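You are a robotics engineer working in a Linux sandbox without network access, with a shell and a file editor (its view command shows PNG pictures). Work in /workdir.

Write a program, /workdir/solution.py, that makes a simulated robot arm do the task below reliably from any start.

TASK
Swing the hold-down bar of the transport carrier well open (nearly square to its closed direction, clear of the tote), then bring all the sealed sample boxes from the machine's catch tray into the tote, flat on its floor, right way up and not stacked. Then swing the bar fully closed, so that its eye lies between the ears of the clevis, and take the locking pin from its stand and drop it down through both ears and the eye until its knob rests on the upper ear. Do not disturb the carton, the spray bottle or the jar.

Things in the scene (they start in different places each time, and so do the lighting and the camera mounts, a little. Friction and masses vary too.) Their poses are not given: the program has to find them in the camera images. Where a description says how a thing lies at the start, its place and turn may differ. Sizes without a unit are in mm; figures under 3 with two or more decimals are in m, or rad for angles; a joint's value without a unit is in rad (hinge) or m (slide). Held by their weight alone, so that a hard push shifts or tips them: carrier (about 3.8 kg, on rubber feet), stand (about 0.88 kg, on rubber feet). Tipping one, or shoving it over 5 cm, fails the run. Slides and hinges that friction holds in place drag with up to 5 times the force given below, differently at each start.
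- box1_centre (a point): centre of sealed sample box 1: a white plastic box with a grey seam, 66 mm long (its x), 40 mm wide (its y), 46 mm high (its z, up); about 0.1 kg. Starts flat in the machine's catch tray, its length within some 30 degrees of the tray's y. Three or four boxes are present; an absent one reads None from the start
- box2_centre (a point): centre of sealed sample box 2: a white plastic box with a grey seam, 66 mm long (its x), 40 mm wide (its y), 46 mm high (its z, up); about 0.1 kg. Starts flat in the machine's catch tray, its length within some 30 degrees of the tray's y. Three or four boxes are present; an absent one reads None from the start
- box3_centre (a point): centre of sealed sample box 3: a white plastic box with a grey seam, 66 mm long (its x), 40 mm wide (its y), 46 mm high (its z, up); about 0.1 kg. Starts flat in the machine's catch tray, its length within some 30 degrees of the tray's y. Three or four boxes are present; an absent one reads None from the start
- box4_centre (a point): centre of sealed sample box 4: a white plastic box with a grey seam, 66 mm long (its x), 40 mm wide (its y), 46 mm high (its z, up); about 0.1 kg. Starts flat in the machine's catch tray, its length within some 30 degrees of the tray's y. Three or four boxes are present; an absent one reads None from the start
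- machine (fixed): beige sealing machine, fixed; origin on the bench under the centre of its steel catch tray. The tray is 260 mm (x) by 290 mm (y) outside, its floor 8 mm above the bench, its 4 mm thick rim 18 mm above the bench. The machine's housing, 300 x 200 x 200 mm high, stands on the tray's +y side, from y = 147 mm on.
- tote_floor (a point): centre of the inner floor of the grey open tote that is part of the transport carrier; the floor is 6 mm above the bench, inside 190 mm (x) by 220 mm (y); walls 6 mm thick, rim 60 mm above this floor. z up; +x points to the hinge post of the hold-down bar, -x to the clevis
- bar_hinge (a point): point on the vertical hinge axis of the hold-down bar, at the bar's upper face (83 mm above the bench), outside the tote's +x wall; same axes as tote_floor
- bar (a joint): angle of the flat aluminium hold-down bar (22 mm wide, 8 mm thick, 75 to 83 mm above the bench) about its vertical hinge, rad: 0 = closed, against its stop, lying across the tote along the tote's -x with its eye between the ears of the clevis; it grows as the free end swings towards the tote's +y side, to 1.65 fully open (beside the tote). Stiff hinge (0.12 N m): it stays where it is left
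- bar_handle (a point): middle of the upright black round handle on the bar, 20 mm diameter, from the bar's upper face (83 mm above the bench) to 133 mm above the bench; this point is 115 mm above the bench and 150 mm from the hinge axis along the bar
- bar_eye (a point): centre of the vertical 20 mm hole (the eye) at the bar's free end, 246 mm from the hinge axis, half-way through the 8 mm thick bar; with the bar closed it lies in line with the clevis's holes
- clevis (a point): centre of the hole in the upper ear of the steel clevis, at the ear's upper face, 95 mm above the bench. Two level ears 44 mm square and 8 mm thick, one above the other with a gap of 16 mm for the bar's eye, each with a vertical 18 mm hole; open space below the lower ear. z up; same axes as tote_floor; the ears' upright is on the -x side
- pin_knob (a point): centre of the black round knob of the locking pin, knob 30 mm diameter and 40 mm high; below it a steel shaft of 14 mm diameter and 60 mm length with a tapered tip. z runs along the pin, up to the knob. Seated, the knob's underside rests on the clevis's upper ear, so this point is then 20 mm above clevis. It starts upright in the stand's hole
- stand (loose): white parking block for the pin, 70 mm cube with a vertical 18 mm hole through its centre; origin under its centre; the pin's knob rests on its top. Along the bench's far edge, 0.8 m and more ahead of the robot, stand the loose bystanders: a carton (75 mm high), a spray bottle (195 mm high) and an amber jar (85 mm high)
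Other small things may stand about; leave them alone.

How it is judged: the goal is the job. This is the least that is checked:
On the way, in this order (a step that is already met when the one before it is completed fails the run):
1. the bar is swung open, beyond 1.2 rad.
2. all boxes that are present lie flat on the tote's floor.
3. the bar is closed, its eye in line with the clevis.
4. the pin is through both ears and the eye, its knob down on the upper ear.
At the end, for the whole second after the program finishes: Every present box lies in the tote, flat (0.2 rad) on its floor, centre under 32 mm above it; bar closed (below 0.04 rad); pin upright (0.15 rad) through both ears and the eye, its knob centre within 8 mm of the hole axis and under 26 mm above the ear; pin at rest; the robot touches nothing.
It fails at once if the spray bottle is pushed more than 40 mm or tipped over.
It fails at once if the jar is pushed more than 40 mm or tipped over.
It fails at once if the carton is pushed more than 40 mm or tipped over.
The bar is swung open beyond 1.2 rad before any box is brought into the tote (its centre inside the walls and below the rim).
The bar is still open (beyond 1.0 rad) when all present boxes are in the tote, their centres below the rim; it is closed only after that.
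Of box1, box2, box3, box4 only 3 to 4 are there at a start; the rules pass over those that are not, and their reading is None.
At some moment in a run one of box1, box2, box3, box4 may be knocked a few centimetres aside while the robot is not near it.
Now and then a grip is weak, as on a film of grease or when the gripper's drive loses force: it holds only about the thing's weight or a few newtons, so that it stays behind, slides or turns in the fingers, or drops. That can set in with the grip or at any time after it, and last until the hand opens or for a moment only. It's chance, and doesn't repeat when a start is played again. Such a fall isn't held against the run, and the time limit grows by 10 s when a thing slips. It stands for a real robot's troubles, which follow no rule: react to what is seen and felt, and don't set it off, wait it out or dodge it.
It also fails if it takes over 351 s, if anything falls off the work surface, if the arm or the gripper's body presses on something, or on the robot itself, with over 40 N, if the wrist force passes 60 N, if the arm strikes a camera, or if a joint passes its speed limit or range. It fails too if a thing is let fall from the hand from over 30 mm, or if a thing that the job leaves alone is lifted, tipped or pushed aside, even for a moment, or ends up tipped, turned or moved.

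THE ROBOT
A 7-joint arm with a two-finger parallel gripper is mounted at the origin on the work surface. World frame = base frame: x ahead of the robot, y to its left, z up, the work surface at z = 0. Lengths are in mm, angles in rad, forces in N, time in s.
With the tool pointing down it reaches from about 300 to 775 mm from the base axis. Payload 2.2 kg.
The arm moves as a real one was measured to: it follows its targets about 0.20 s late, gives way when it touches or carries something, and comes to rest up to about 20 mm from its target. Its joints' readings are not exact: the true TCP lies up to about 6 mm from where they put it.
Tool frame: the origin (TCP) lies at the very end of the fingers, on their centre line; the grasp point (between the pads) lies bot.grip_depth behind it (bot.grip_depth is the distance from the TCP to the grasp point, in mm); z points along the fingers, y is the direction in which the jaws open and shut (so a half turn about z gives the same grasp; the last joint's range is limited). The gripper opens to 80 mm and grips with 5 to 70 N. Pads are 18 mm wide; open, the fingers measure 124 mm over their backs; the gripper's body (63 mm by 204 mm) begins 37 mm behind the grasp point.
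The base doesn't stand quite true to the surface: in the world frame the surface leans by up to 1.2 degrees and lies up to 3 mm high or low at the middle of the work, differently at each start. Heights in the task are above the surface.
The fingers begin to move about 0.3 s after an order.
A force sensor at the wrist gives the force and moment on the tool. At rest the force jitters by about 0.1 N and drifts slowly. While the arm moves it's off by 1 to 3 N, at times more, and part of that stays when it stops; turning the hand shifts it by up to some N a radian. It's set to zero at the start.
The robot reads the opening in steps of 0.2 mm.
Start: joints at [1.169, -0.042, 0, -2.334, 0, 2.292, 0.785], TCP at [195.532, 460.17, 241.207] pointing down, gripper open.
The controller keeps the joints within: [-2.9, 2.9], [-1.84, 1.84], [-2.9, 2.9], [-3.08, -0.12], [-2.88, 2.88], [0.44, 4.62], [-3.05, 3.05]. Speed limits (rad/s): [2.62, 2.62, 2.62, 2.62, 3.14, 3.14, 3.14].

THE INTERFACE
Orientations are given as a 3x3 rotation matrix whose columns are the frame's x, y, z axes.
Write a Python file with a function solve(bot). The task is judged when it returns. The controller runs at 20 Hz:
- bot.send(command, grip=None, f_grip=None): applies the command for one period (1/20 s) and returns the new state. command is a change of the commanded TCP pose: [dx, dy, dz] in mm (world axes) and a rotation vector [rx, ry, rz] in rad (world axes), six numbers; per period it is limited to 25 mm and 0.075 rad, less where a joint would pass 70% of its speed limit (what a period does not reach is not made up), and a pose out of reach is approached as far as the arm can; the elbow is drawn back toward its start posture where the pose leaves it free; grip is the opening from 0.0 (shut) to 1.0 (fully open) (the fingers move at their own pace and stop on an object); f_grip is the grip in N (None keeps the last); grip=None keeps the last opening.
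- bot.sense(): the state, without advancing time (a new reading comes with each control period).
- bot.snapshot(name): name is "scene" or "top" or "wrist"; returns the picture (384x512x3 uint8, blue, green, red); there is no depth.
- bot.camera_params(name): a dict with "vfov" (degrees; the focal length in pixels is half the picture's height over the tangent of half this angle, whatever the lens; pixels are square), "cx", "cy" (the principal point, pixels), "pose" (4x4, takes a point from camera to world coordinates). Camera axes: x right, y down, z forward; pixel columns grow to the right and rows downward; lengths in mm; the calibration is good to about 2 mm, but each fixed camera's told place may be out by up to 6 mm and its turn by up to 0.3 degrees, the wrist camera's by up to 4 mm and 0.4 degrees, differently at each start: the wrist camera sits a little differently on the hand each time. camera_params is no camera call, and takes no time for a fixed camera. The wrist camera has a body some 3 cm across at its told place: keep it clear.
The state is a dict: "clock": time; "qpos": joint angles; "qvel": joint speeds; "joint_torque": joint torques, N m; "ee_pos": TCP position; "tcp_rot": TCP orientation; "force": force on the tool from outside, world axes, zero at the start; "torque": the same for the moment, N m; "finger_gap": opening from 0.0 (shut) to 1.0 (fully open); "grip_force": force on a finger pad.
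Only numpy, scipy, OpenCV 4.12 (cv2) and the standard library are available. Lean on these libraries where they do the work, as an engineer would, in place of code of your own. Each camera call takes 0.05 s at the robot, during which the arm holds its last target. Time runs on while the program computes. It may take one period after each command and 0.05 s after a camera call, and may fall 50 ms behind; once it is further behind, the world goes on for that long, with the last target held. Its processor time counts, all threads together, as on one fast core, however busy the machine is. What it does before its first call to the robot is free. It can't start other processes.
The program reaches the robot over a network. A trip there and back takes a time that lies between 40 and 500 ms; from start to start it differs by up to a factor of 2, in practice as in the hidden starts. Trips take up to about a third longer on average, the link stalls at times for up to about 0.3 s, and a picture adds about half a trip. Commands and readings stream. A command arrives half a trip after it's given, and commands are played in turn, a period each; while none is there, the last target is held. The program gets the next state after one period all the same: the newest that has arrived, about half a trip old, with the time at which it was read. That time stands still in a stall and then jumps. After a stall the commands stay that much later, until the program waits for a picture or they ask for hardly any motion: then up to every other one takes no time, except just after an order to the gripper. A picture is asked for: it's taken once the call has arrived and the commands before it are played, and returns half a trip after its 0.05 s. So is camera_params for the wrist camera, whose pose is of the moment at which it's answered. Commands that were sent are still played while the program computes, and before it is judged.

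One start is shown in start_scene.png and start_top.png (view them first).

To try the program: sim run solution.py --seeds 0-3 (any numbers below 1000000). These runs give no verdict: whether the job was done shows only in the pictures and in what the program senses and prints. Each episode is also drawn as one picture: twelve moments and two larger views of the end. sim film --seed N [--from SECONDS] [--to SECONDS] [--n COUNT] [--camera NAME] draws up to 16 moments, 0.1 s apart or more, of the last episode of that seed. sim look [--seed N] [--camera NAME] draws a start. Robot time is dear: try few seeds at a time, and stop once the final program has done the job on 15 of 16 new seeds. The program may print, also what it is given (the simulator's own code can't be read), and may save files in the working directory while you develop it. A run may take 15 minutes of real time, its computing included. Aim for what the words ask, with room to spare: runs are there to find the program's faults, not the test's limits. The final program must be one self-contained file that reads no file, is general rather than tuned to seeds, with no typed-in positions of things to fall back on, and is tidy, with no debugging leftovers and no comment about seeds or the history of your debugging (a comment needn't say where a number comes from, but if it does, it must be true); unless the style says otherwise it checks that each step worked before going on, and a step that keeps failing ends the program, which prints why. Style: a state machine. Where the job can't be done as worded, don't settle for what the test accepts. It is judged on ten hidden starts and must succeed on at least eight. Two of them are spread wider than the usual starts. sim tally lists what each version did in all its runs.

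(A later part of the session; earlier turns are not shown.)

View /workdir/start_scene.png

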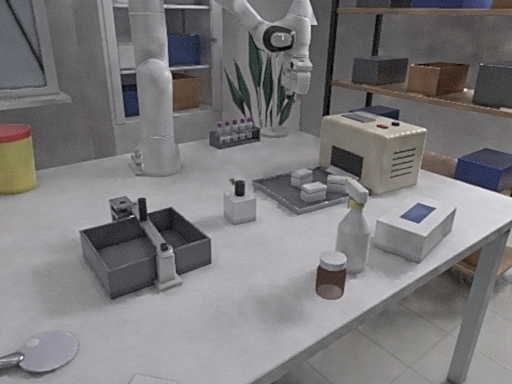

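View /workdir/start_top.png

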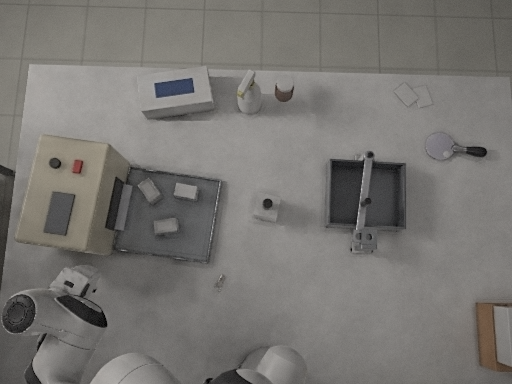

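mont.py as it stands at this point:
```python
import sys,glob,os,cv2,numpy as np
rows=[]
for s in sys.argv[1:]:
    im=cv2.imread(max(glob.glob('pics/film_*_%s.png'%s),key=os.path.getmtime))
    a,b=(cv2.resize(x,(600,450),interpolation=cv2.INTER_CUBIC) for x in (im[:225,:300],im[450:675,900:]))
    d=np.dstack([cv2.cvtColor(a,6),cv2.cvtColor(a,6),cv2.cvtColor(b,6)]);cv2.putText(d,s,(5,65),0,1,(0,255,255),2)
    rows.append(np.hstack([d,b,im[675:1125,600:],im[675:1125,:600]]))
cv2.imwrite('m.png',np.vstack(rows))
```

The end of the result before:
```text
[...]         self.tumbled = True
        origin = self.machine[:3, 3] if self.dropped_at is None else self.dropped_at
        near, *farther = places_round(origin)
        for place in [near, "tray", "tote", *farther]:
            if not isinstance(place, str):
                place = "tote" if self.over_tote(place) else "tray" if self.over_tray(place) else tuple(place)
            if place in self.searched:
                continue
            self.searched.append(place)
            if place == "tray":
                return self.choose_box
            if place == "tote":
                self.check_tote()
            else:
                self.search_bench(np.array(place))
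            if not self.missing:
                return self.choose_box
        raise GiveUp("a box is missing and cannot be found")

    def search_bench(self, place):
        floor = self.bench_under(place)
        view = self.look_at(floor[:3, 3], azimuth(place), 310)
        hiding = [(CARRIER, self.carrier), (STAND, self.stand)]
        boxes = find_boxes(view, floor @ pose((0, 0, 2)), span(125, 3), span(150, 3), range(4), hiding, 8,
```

```bash
cd /workdir && sim run solution.py --seeds 408-411 > out3.txt; grep -v ' s  \(cho\|pick_b\|carry\|check_t\)' out3.txt | cut -c1-200; python mont.py 408 409 410 411
```

View /workdir/m.png

```text
seed 408: ran (167.22 s, 8.47 s of it while the program computed)
  peaks (forces smoothed over 0.04 s; joint_speed as a share of its limit): {'wrist_N': 10.6, 'joint_speed': 0.56}
  printed:
       0.1 s  survey
       7.7 s  open_bar
     119.8 s  close_bar
     137.0 s  pick_pin
     149.2 s  insert_pin
     164.1 s  check_pin
    Done after 166 s.
seed 409: ran (158.95 s, 6.61 s of it while the program computed)
  peaks (forces smoothed over 0.04 s; joint_speed as a share of its limit): {'wrist_N': 11.83, 'joint_speed': 0.59}
  printed:
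       0.1 s  survey
       7.2 s  open_bar
              the grip is weak: gripping again
     113.5 s  close_bar
     129.7 s  pick_pin
     141.4 s  insert_pin
     155.9 s  check_pin
    Done after 157 s.
seed 410: ran (164.87 s, 9.74 s of it while the program computed)
  peaks (forces smoothed over 0.04 s; joint_speed as a share of its limit): {'wrist_N': 10.26, 'joint_speed': 0.65}
  printed:
       0.1 s  survey
       7.0 s  open_bar
              the grip is weak: gripping again
     124.6 s  close_bar
     138.4 s  pick_pin
     148.8 s  insert_pin
     162.0 s  check_pin
    Done after 163 s.
seed 411: ran (127.28 s, 6.2 s of it while the program computed)
  peaks (forces smoothed over 0.04 s; joint_speed as a share of its limit): {'wrist_N': 13.37, 'joint_speed': 0.61}
  printed:
       0.1 s  survey
       6.9 s  open_bar
      87.1 s  close_bar
     101.9 s  pick_pin
     111.6 s  insert_pin
     124.4 s  check_pin
    Done after 126 s.
seed 408 drawn, picture: /workdir/pics/film_42_408.png
seed 409 drawn, picture: /workdir/pics/film_42_409.png
seed 410 drawn, picture: /workdir/pics/film_42_410.png
seed 411 drawn, picture: /workdir/pics/film_42_411.png
4 run
```

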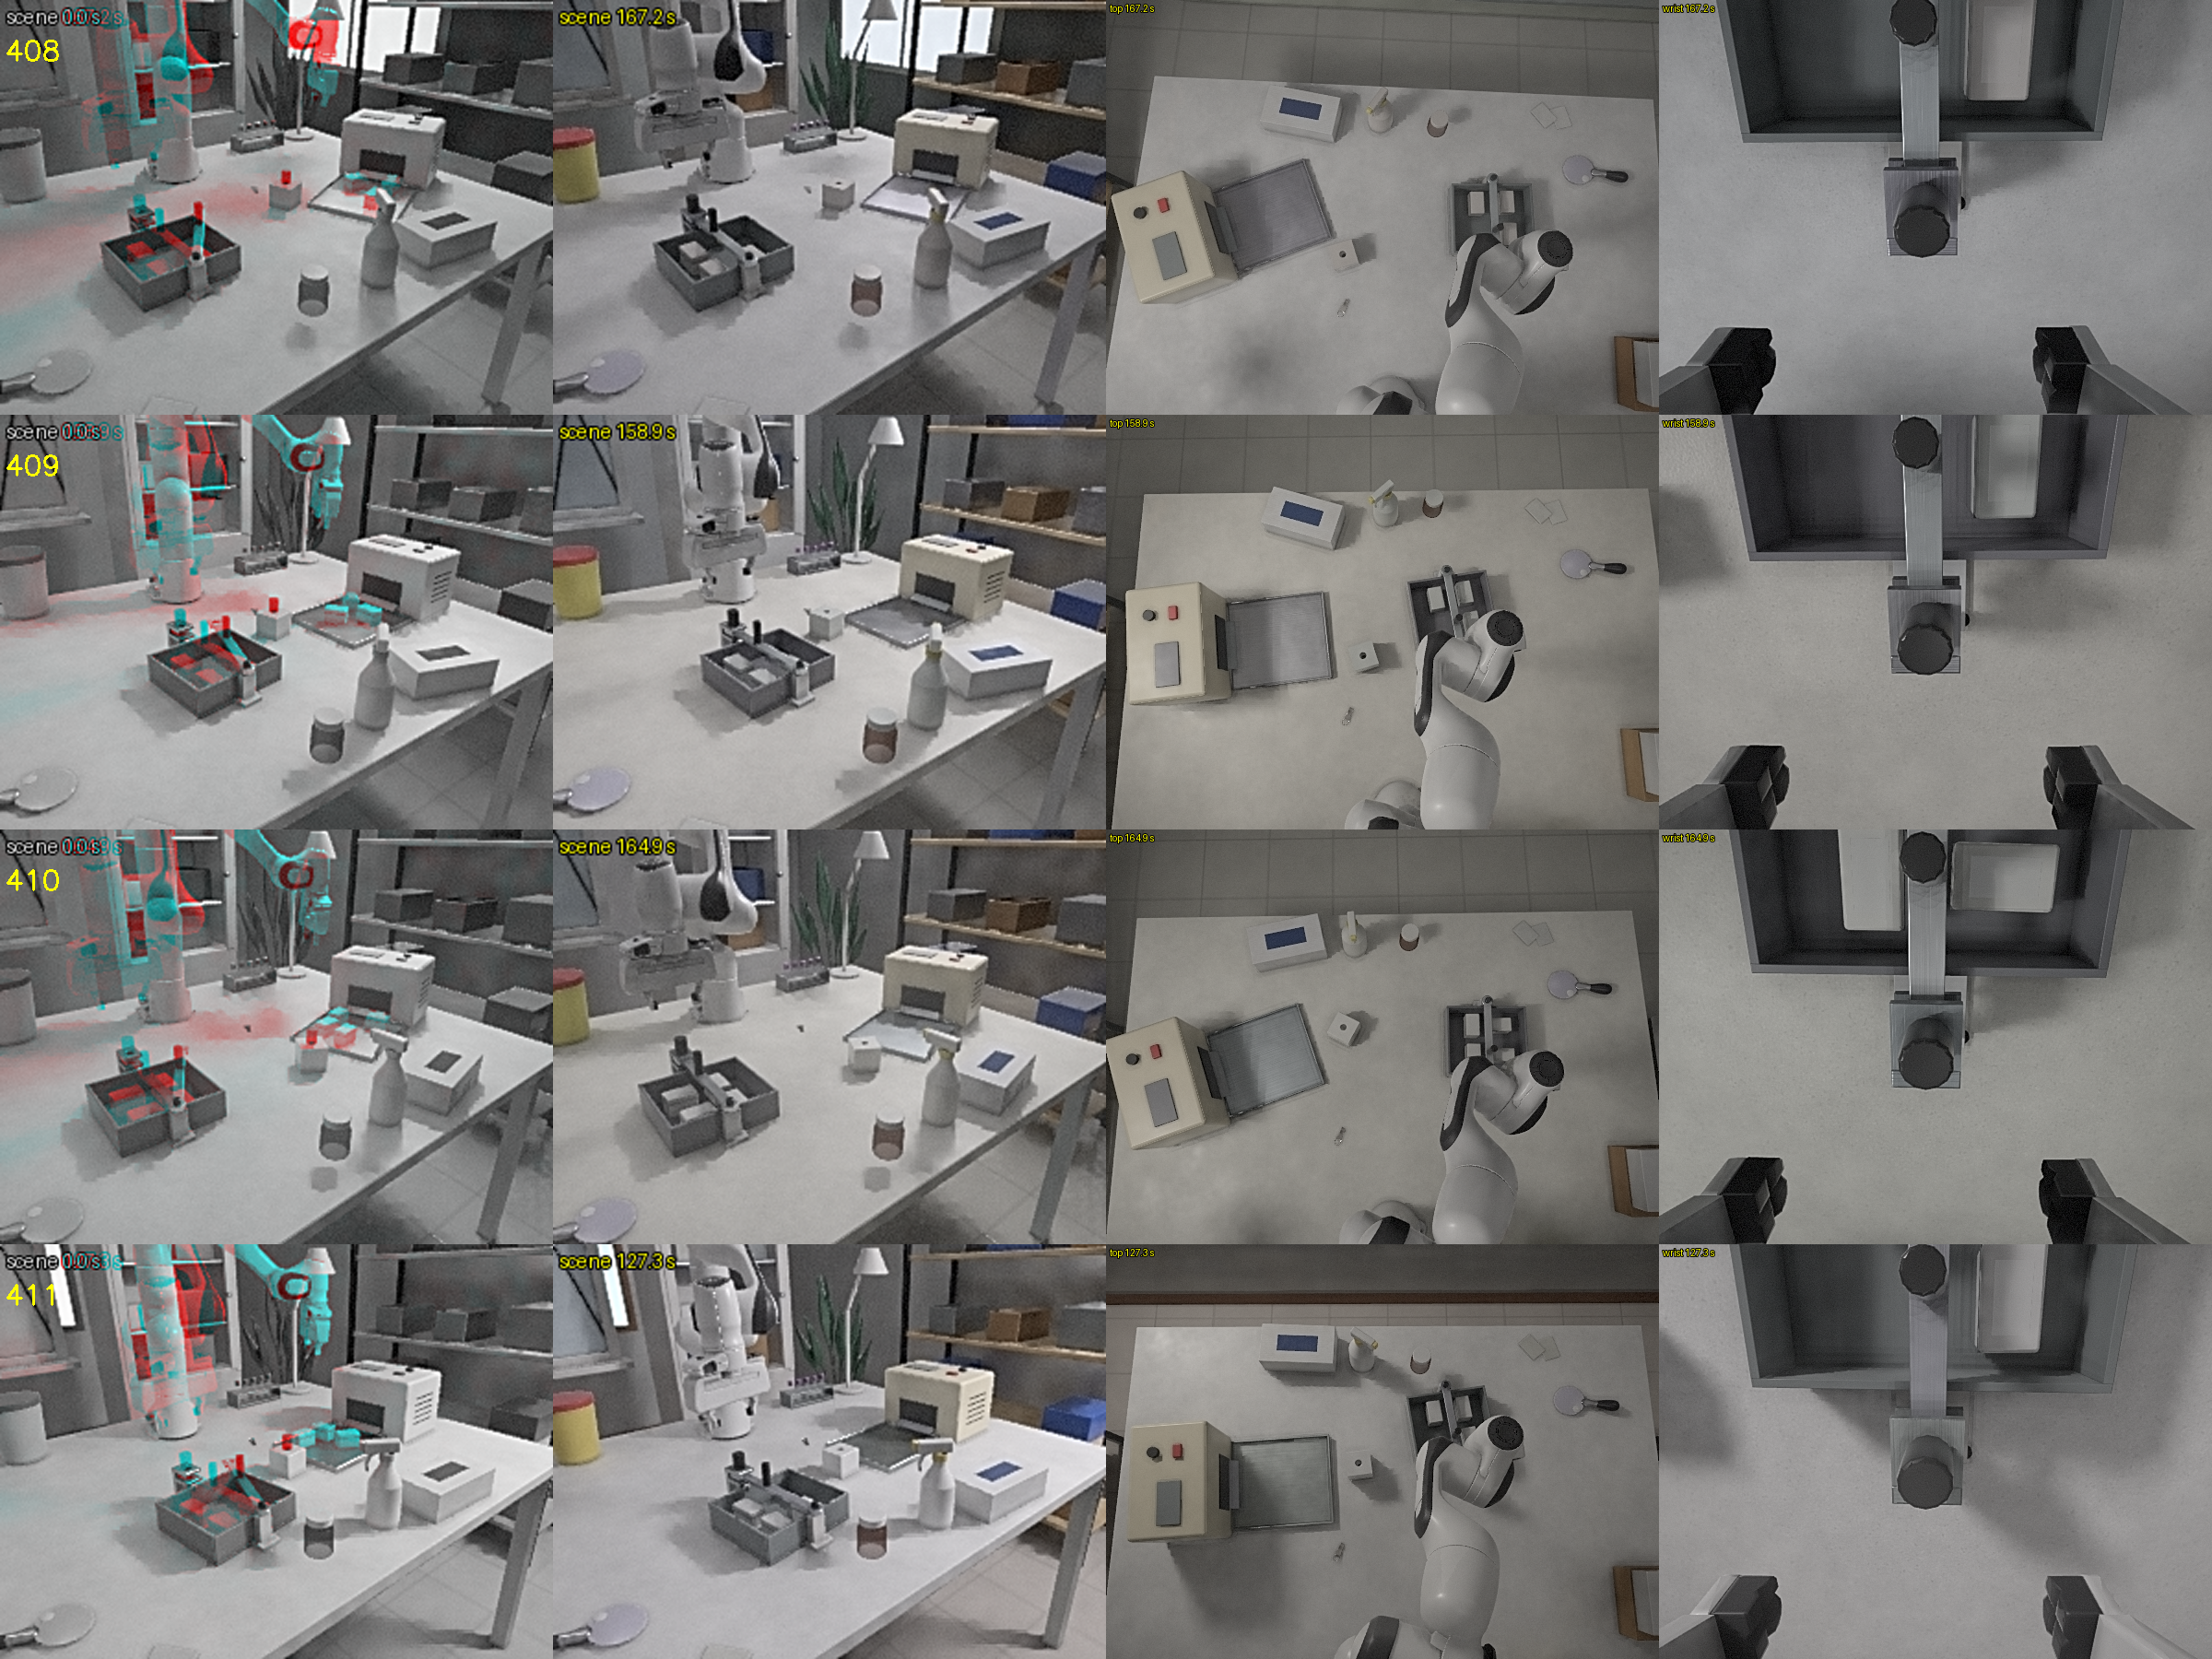

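```bash
cd /workdir && sim run solution.py --seeds 412-415 > out4.txt; grep -v ' s  \(cho\|pick_b\|carry\|check_t\)' out4.txt | cut -c1-200; python mont.py 412 413 414 415; md5sum solution.py; sim tally
```

View /workdir/m.png

```text
seed 412: ran (135.47 s, 6.39 s of it while the program computed)
  peaks (forces smoothed over 0.04 s; joint_speed as a share of its limit): {'wrist_N': 12.74, 'joint_speed': 0.62}
  printed:
       0.1 s  survey
       7.7 s  open_bar
      91.8 s  close_bar
     108.1 s  pick_pin
     118.5 s  insert_pin
     132.4 s  check_pin
    Done after 134 s.
seed 413: ran (160.54 s, 11.88 s of it while the program computed)
  peaks (forces smoothed over 0.04 s; joint_speed as a share of its limit): {'wrist_N': 9.23, 'joint_speed': 0.61}
  printed:
       0.1 s  survey
       7.2 s  open_bar
     119.6 s  close_bar
     133.2 s  pick_pin
     144.6 s  insert_pin
     157.6 s  check_pin
    Done after 159 s.
seed 414: ran (127.69 s, 7.0 s of it while the program computed)
  peaks (forces smoothed over 0.04 s; joint_speed as a share of its limit): {'wrist_N': 11.09, 'joint_speed': 0.61}
  printed:
       0.1 s  survey
       7.4 s  open_bar
      87.3 s  close_bar
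     101.9 s  pick_pin
     112.4 s  insert_pin
     124.8 s  check_pin
    Done after 126 s.
seed 415: ran (138.2 s, 6.87 s of it while the program computed)
  peaks (forces smoothed over 0.04 s; joint_speed as a share of its limit): {'wrist_N': 12.98, 'joint_speed': 0.63}
  printed:
       0.1 s  survey
       7.6 s  open_bar
              the grip is weak: gripping again
      95.2 s  close_bar
     111.0 s  pick_pin
     121.4 s  insert_pin
     135.2 s  check_pin
    Done after 137 s.
seed 412 drawn, picture: /workdir/pics/film_46_412.png
seed 413 drawn, picture: /workdir/pics/film_46_413.png
seed 414 drawn, picture: /workdir/pics/film_46_414.png
seed 415 drawn, picture: /workdir/pics/film_46_415.png
4 run
06197b47f27e8cff29fb80522aa07833  solution.py
versions 1-3: 5 runs
version 4, dev.py: 4 runs, on seeds 6,18-19,24; peak wrist force 14 N, highest fall 0 mm, largest shift of a thing to be left alone 2 mm
version 5, devb.py: 1 runs, on seeds 10; peak wrist force 13 N, highest fall 0 mm, largest shift of a thing to be left alone 0 mm
version 6, devp.py: 2 runs, on seeds 3,11; peak wrist force 20 N, highest fall 43 mm, largest shift of a thing to be left alone 0 mm
version 7, devb.py: 1 runs, on seeds 10; peak wrist force 9 N, highest fall 0 mm, largest shift of a thing to be left alone 0 mm
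version 8, devb.py: 1 runs, on seeds 10; peak wrist force 9 N, highest fall 1 mm, largest shift of a thing to be left alone 0 mm
version 9, dev.py: 3 runs, on seeds 6,24,30; peak wrist force 12 N, highest fall 0 mm, largest shift of a thing to be left alone 0 mm
version 10, devp.py: 1 runs, on seeds 12; peak wrist force 19 N, highest fall 67 mm, largest shift of a thing to be left alone 0 mm
version 11, solution.py: 4 runs, on seeds 100-103; peak wrist force 13 N, highest fall 0 mm, largest shift of a thing to be left alone 1 mm
version 12, devs.py: 2 runs, on seeds 101-102; peak wrist force 9 N, highest fall 0 mm, largest shift of a thing to be left alone 0 mm
version 13, dev.py: 4 runs, on seeds 101-102,104-105; peak wrist force 14 N, highest fall 20 mm, largest shift of a thing to be left alone 37 mm
version 14, dev.py: 2 runs, on seeds 104,203; peak wrist force 12 N, highest fall 0 mm, largest shift of a thing to be left alone 0 mm
version 15, solution.py as it stands: 16 runs, on seeds 400-415; peak wrist force 14 N, highest fall 0 mm, largest shift of a thing to be left alone 1 mm
```

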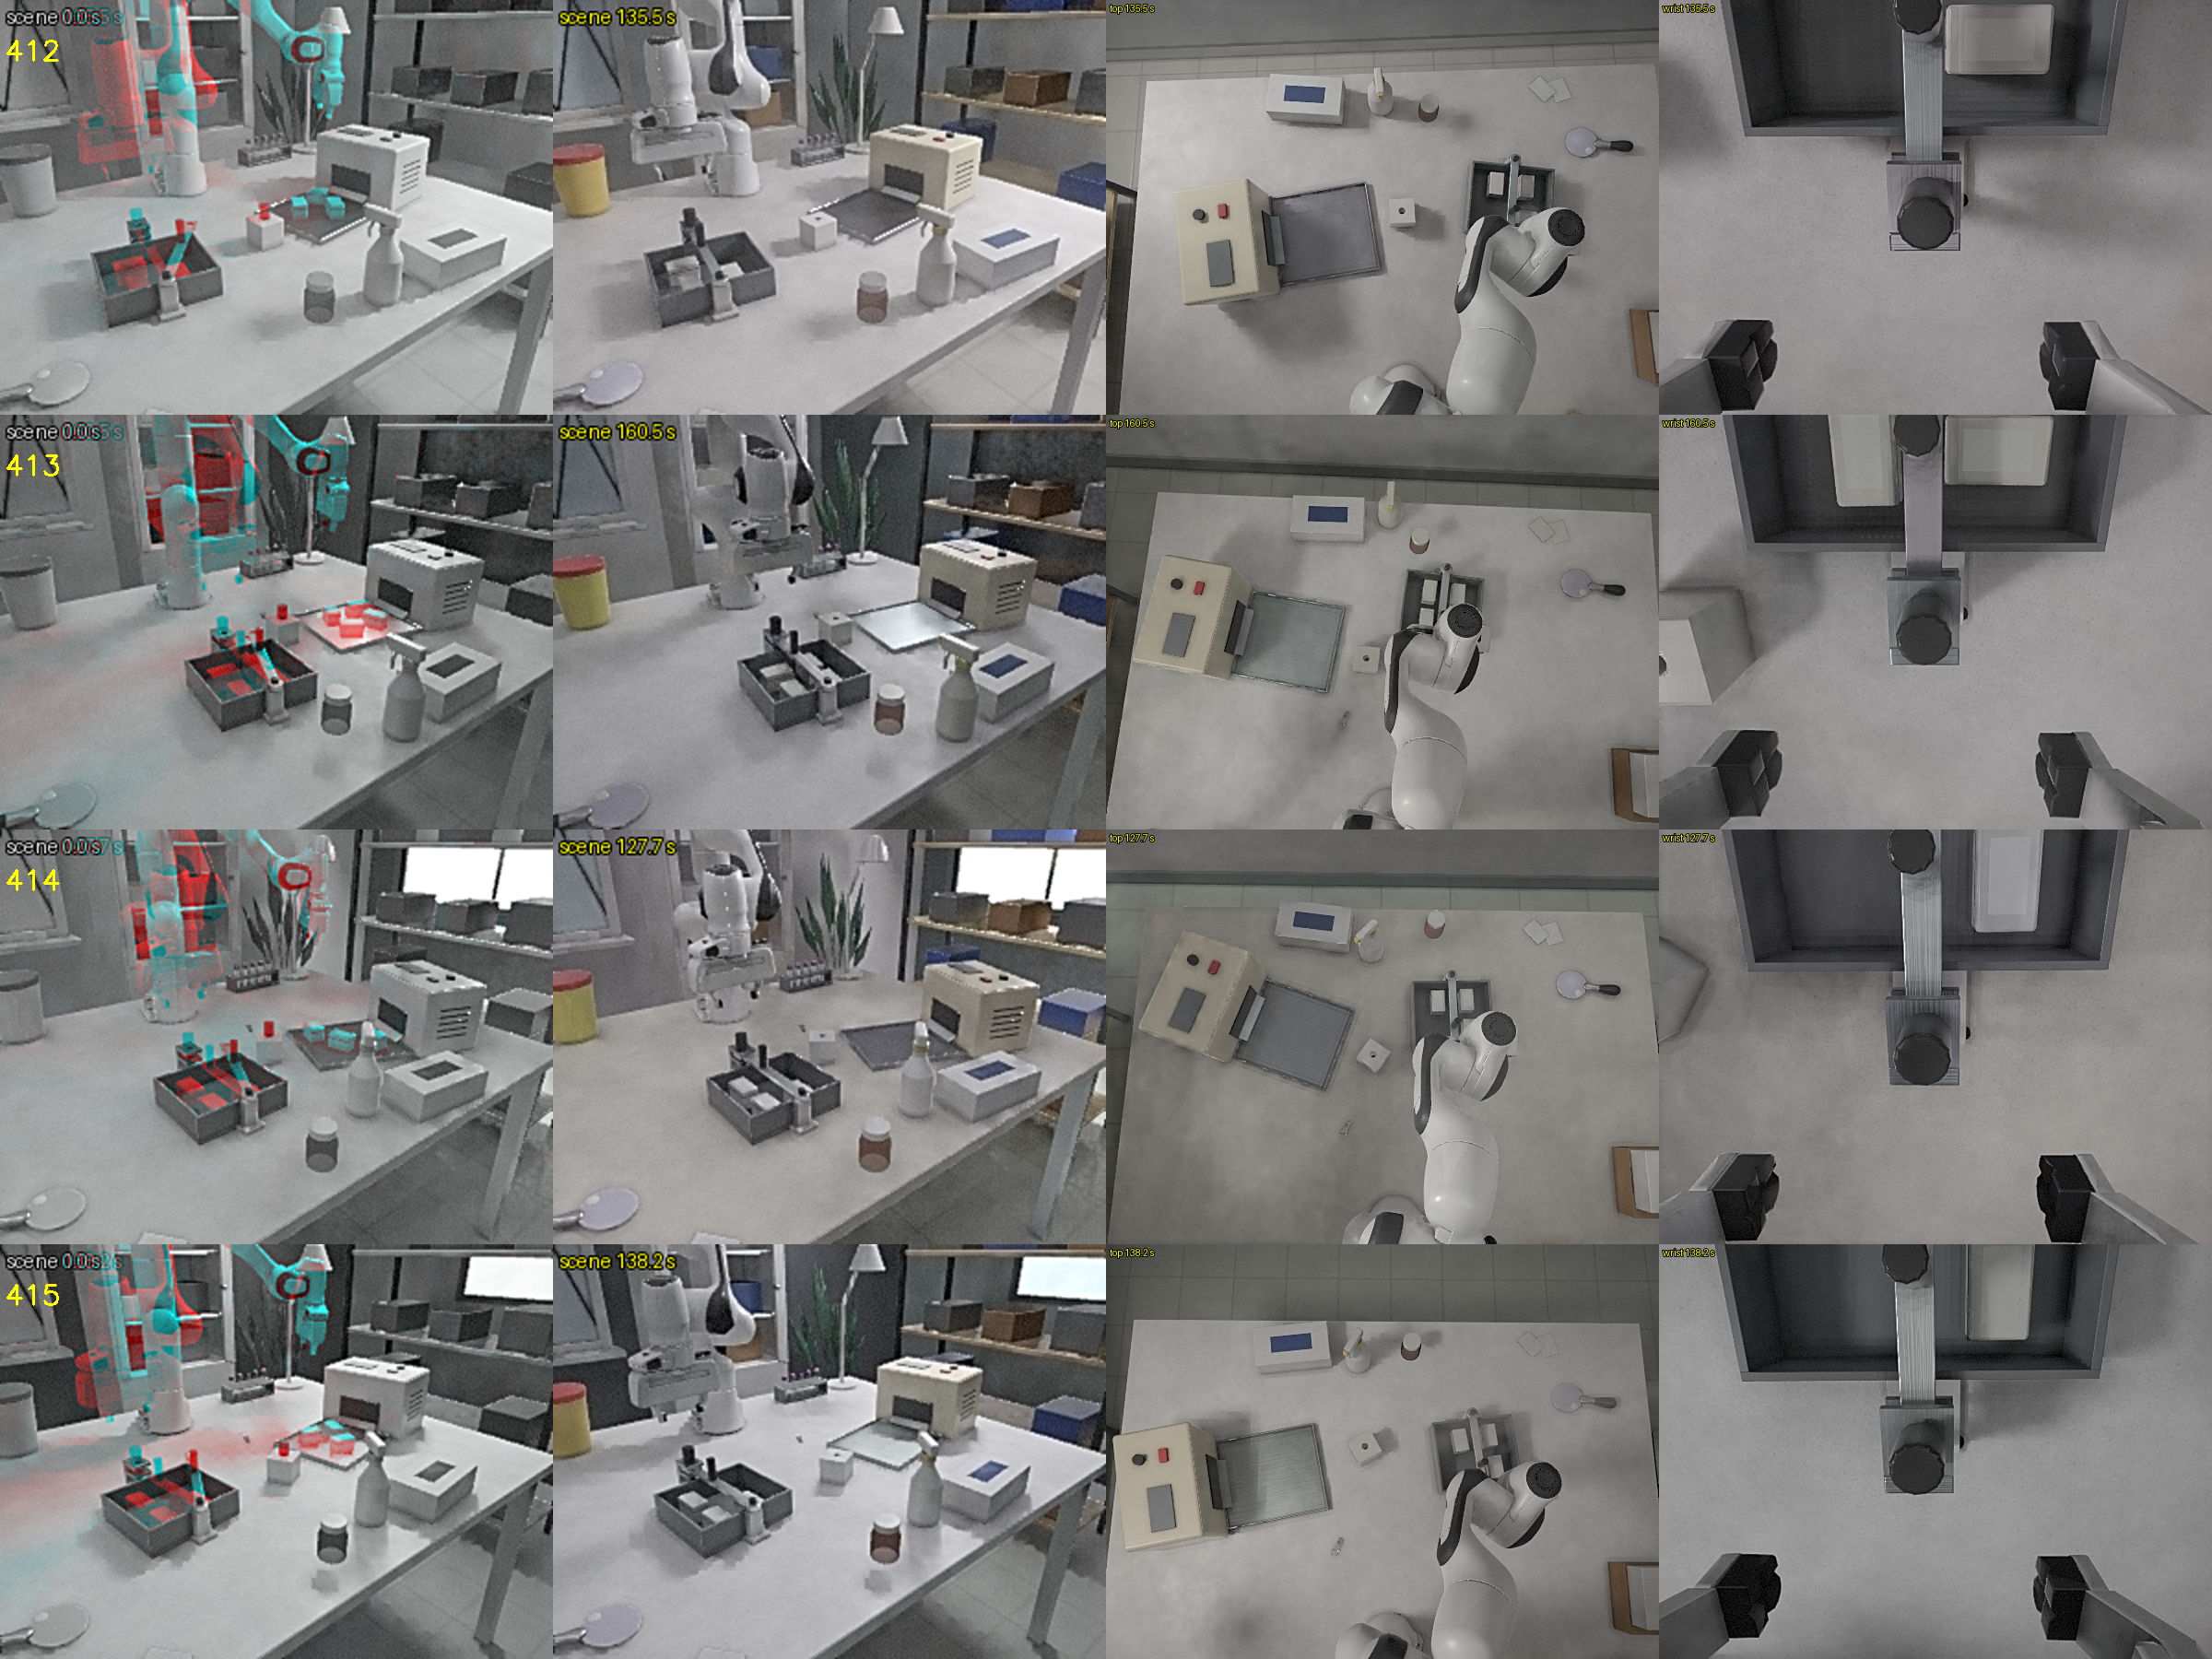

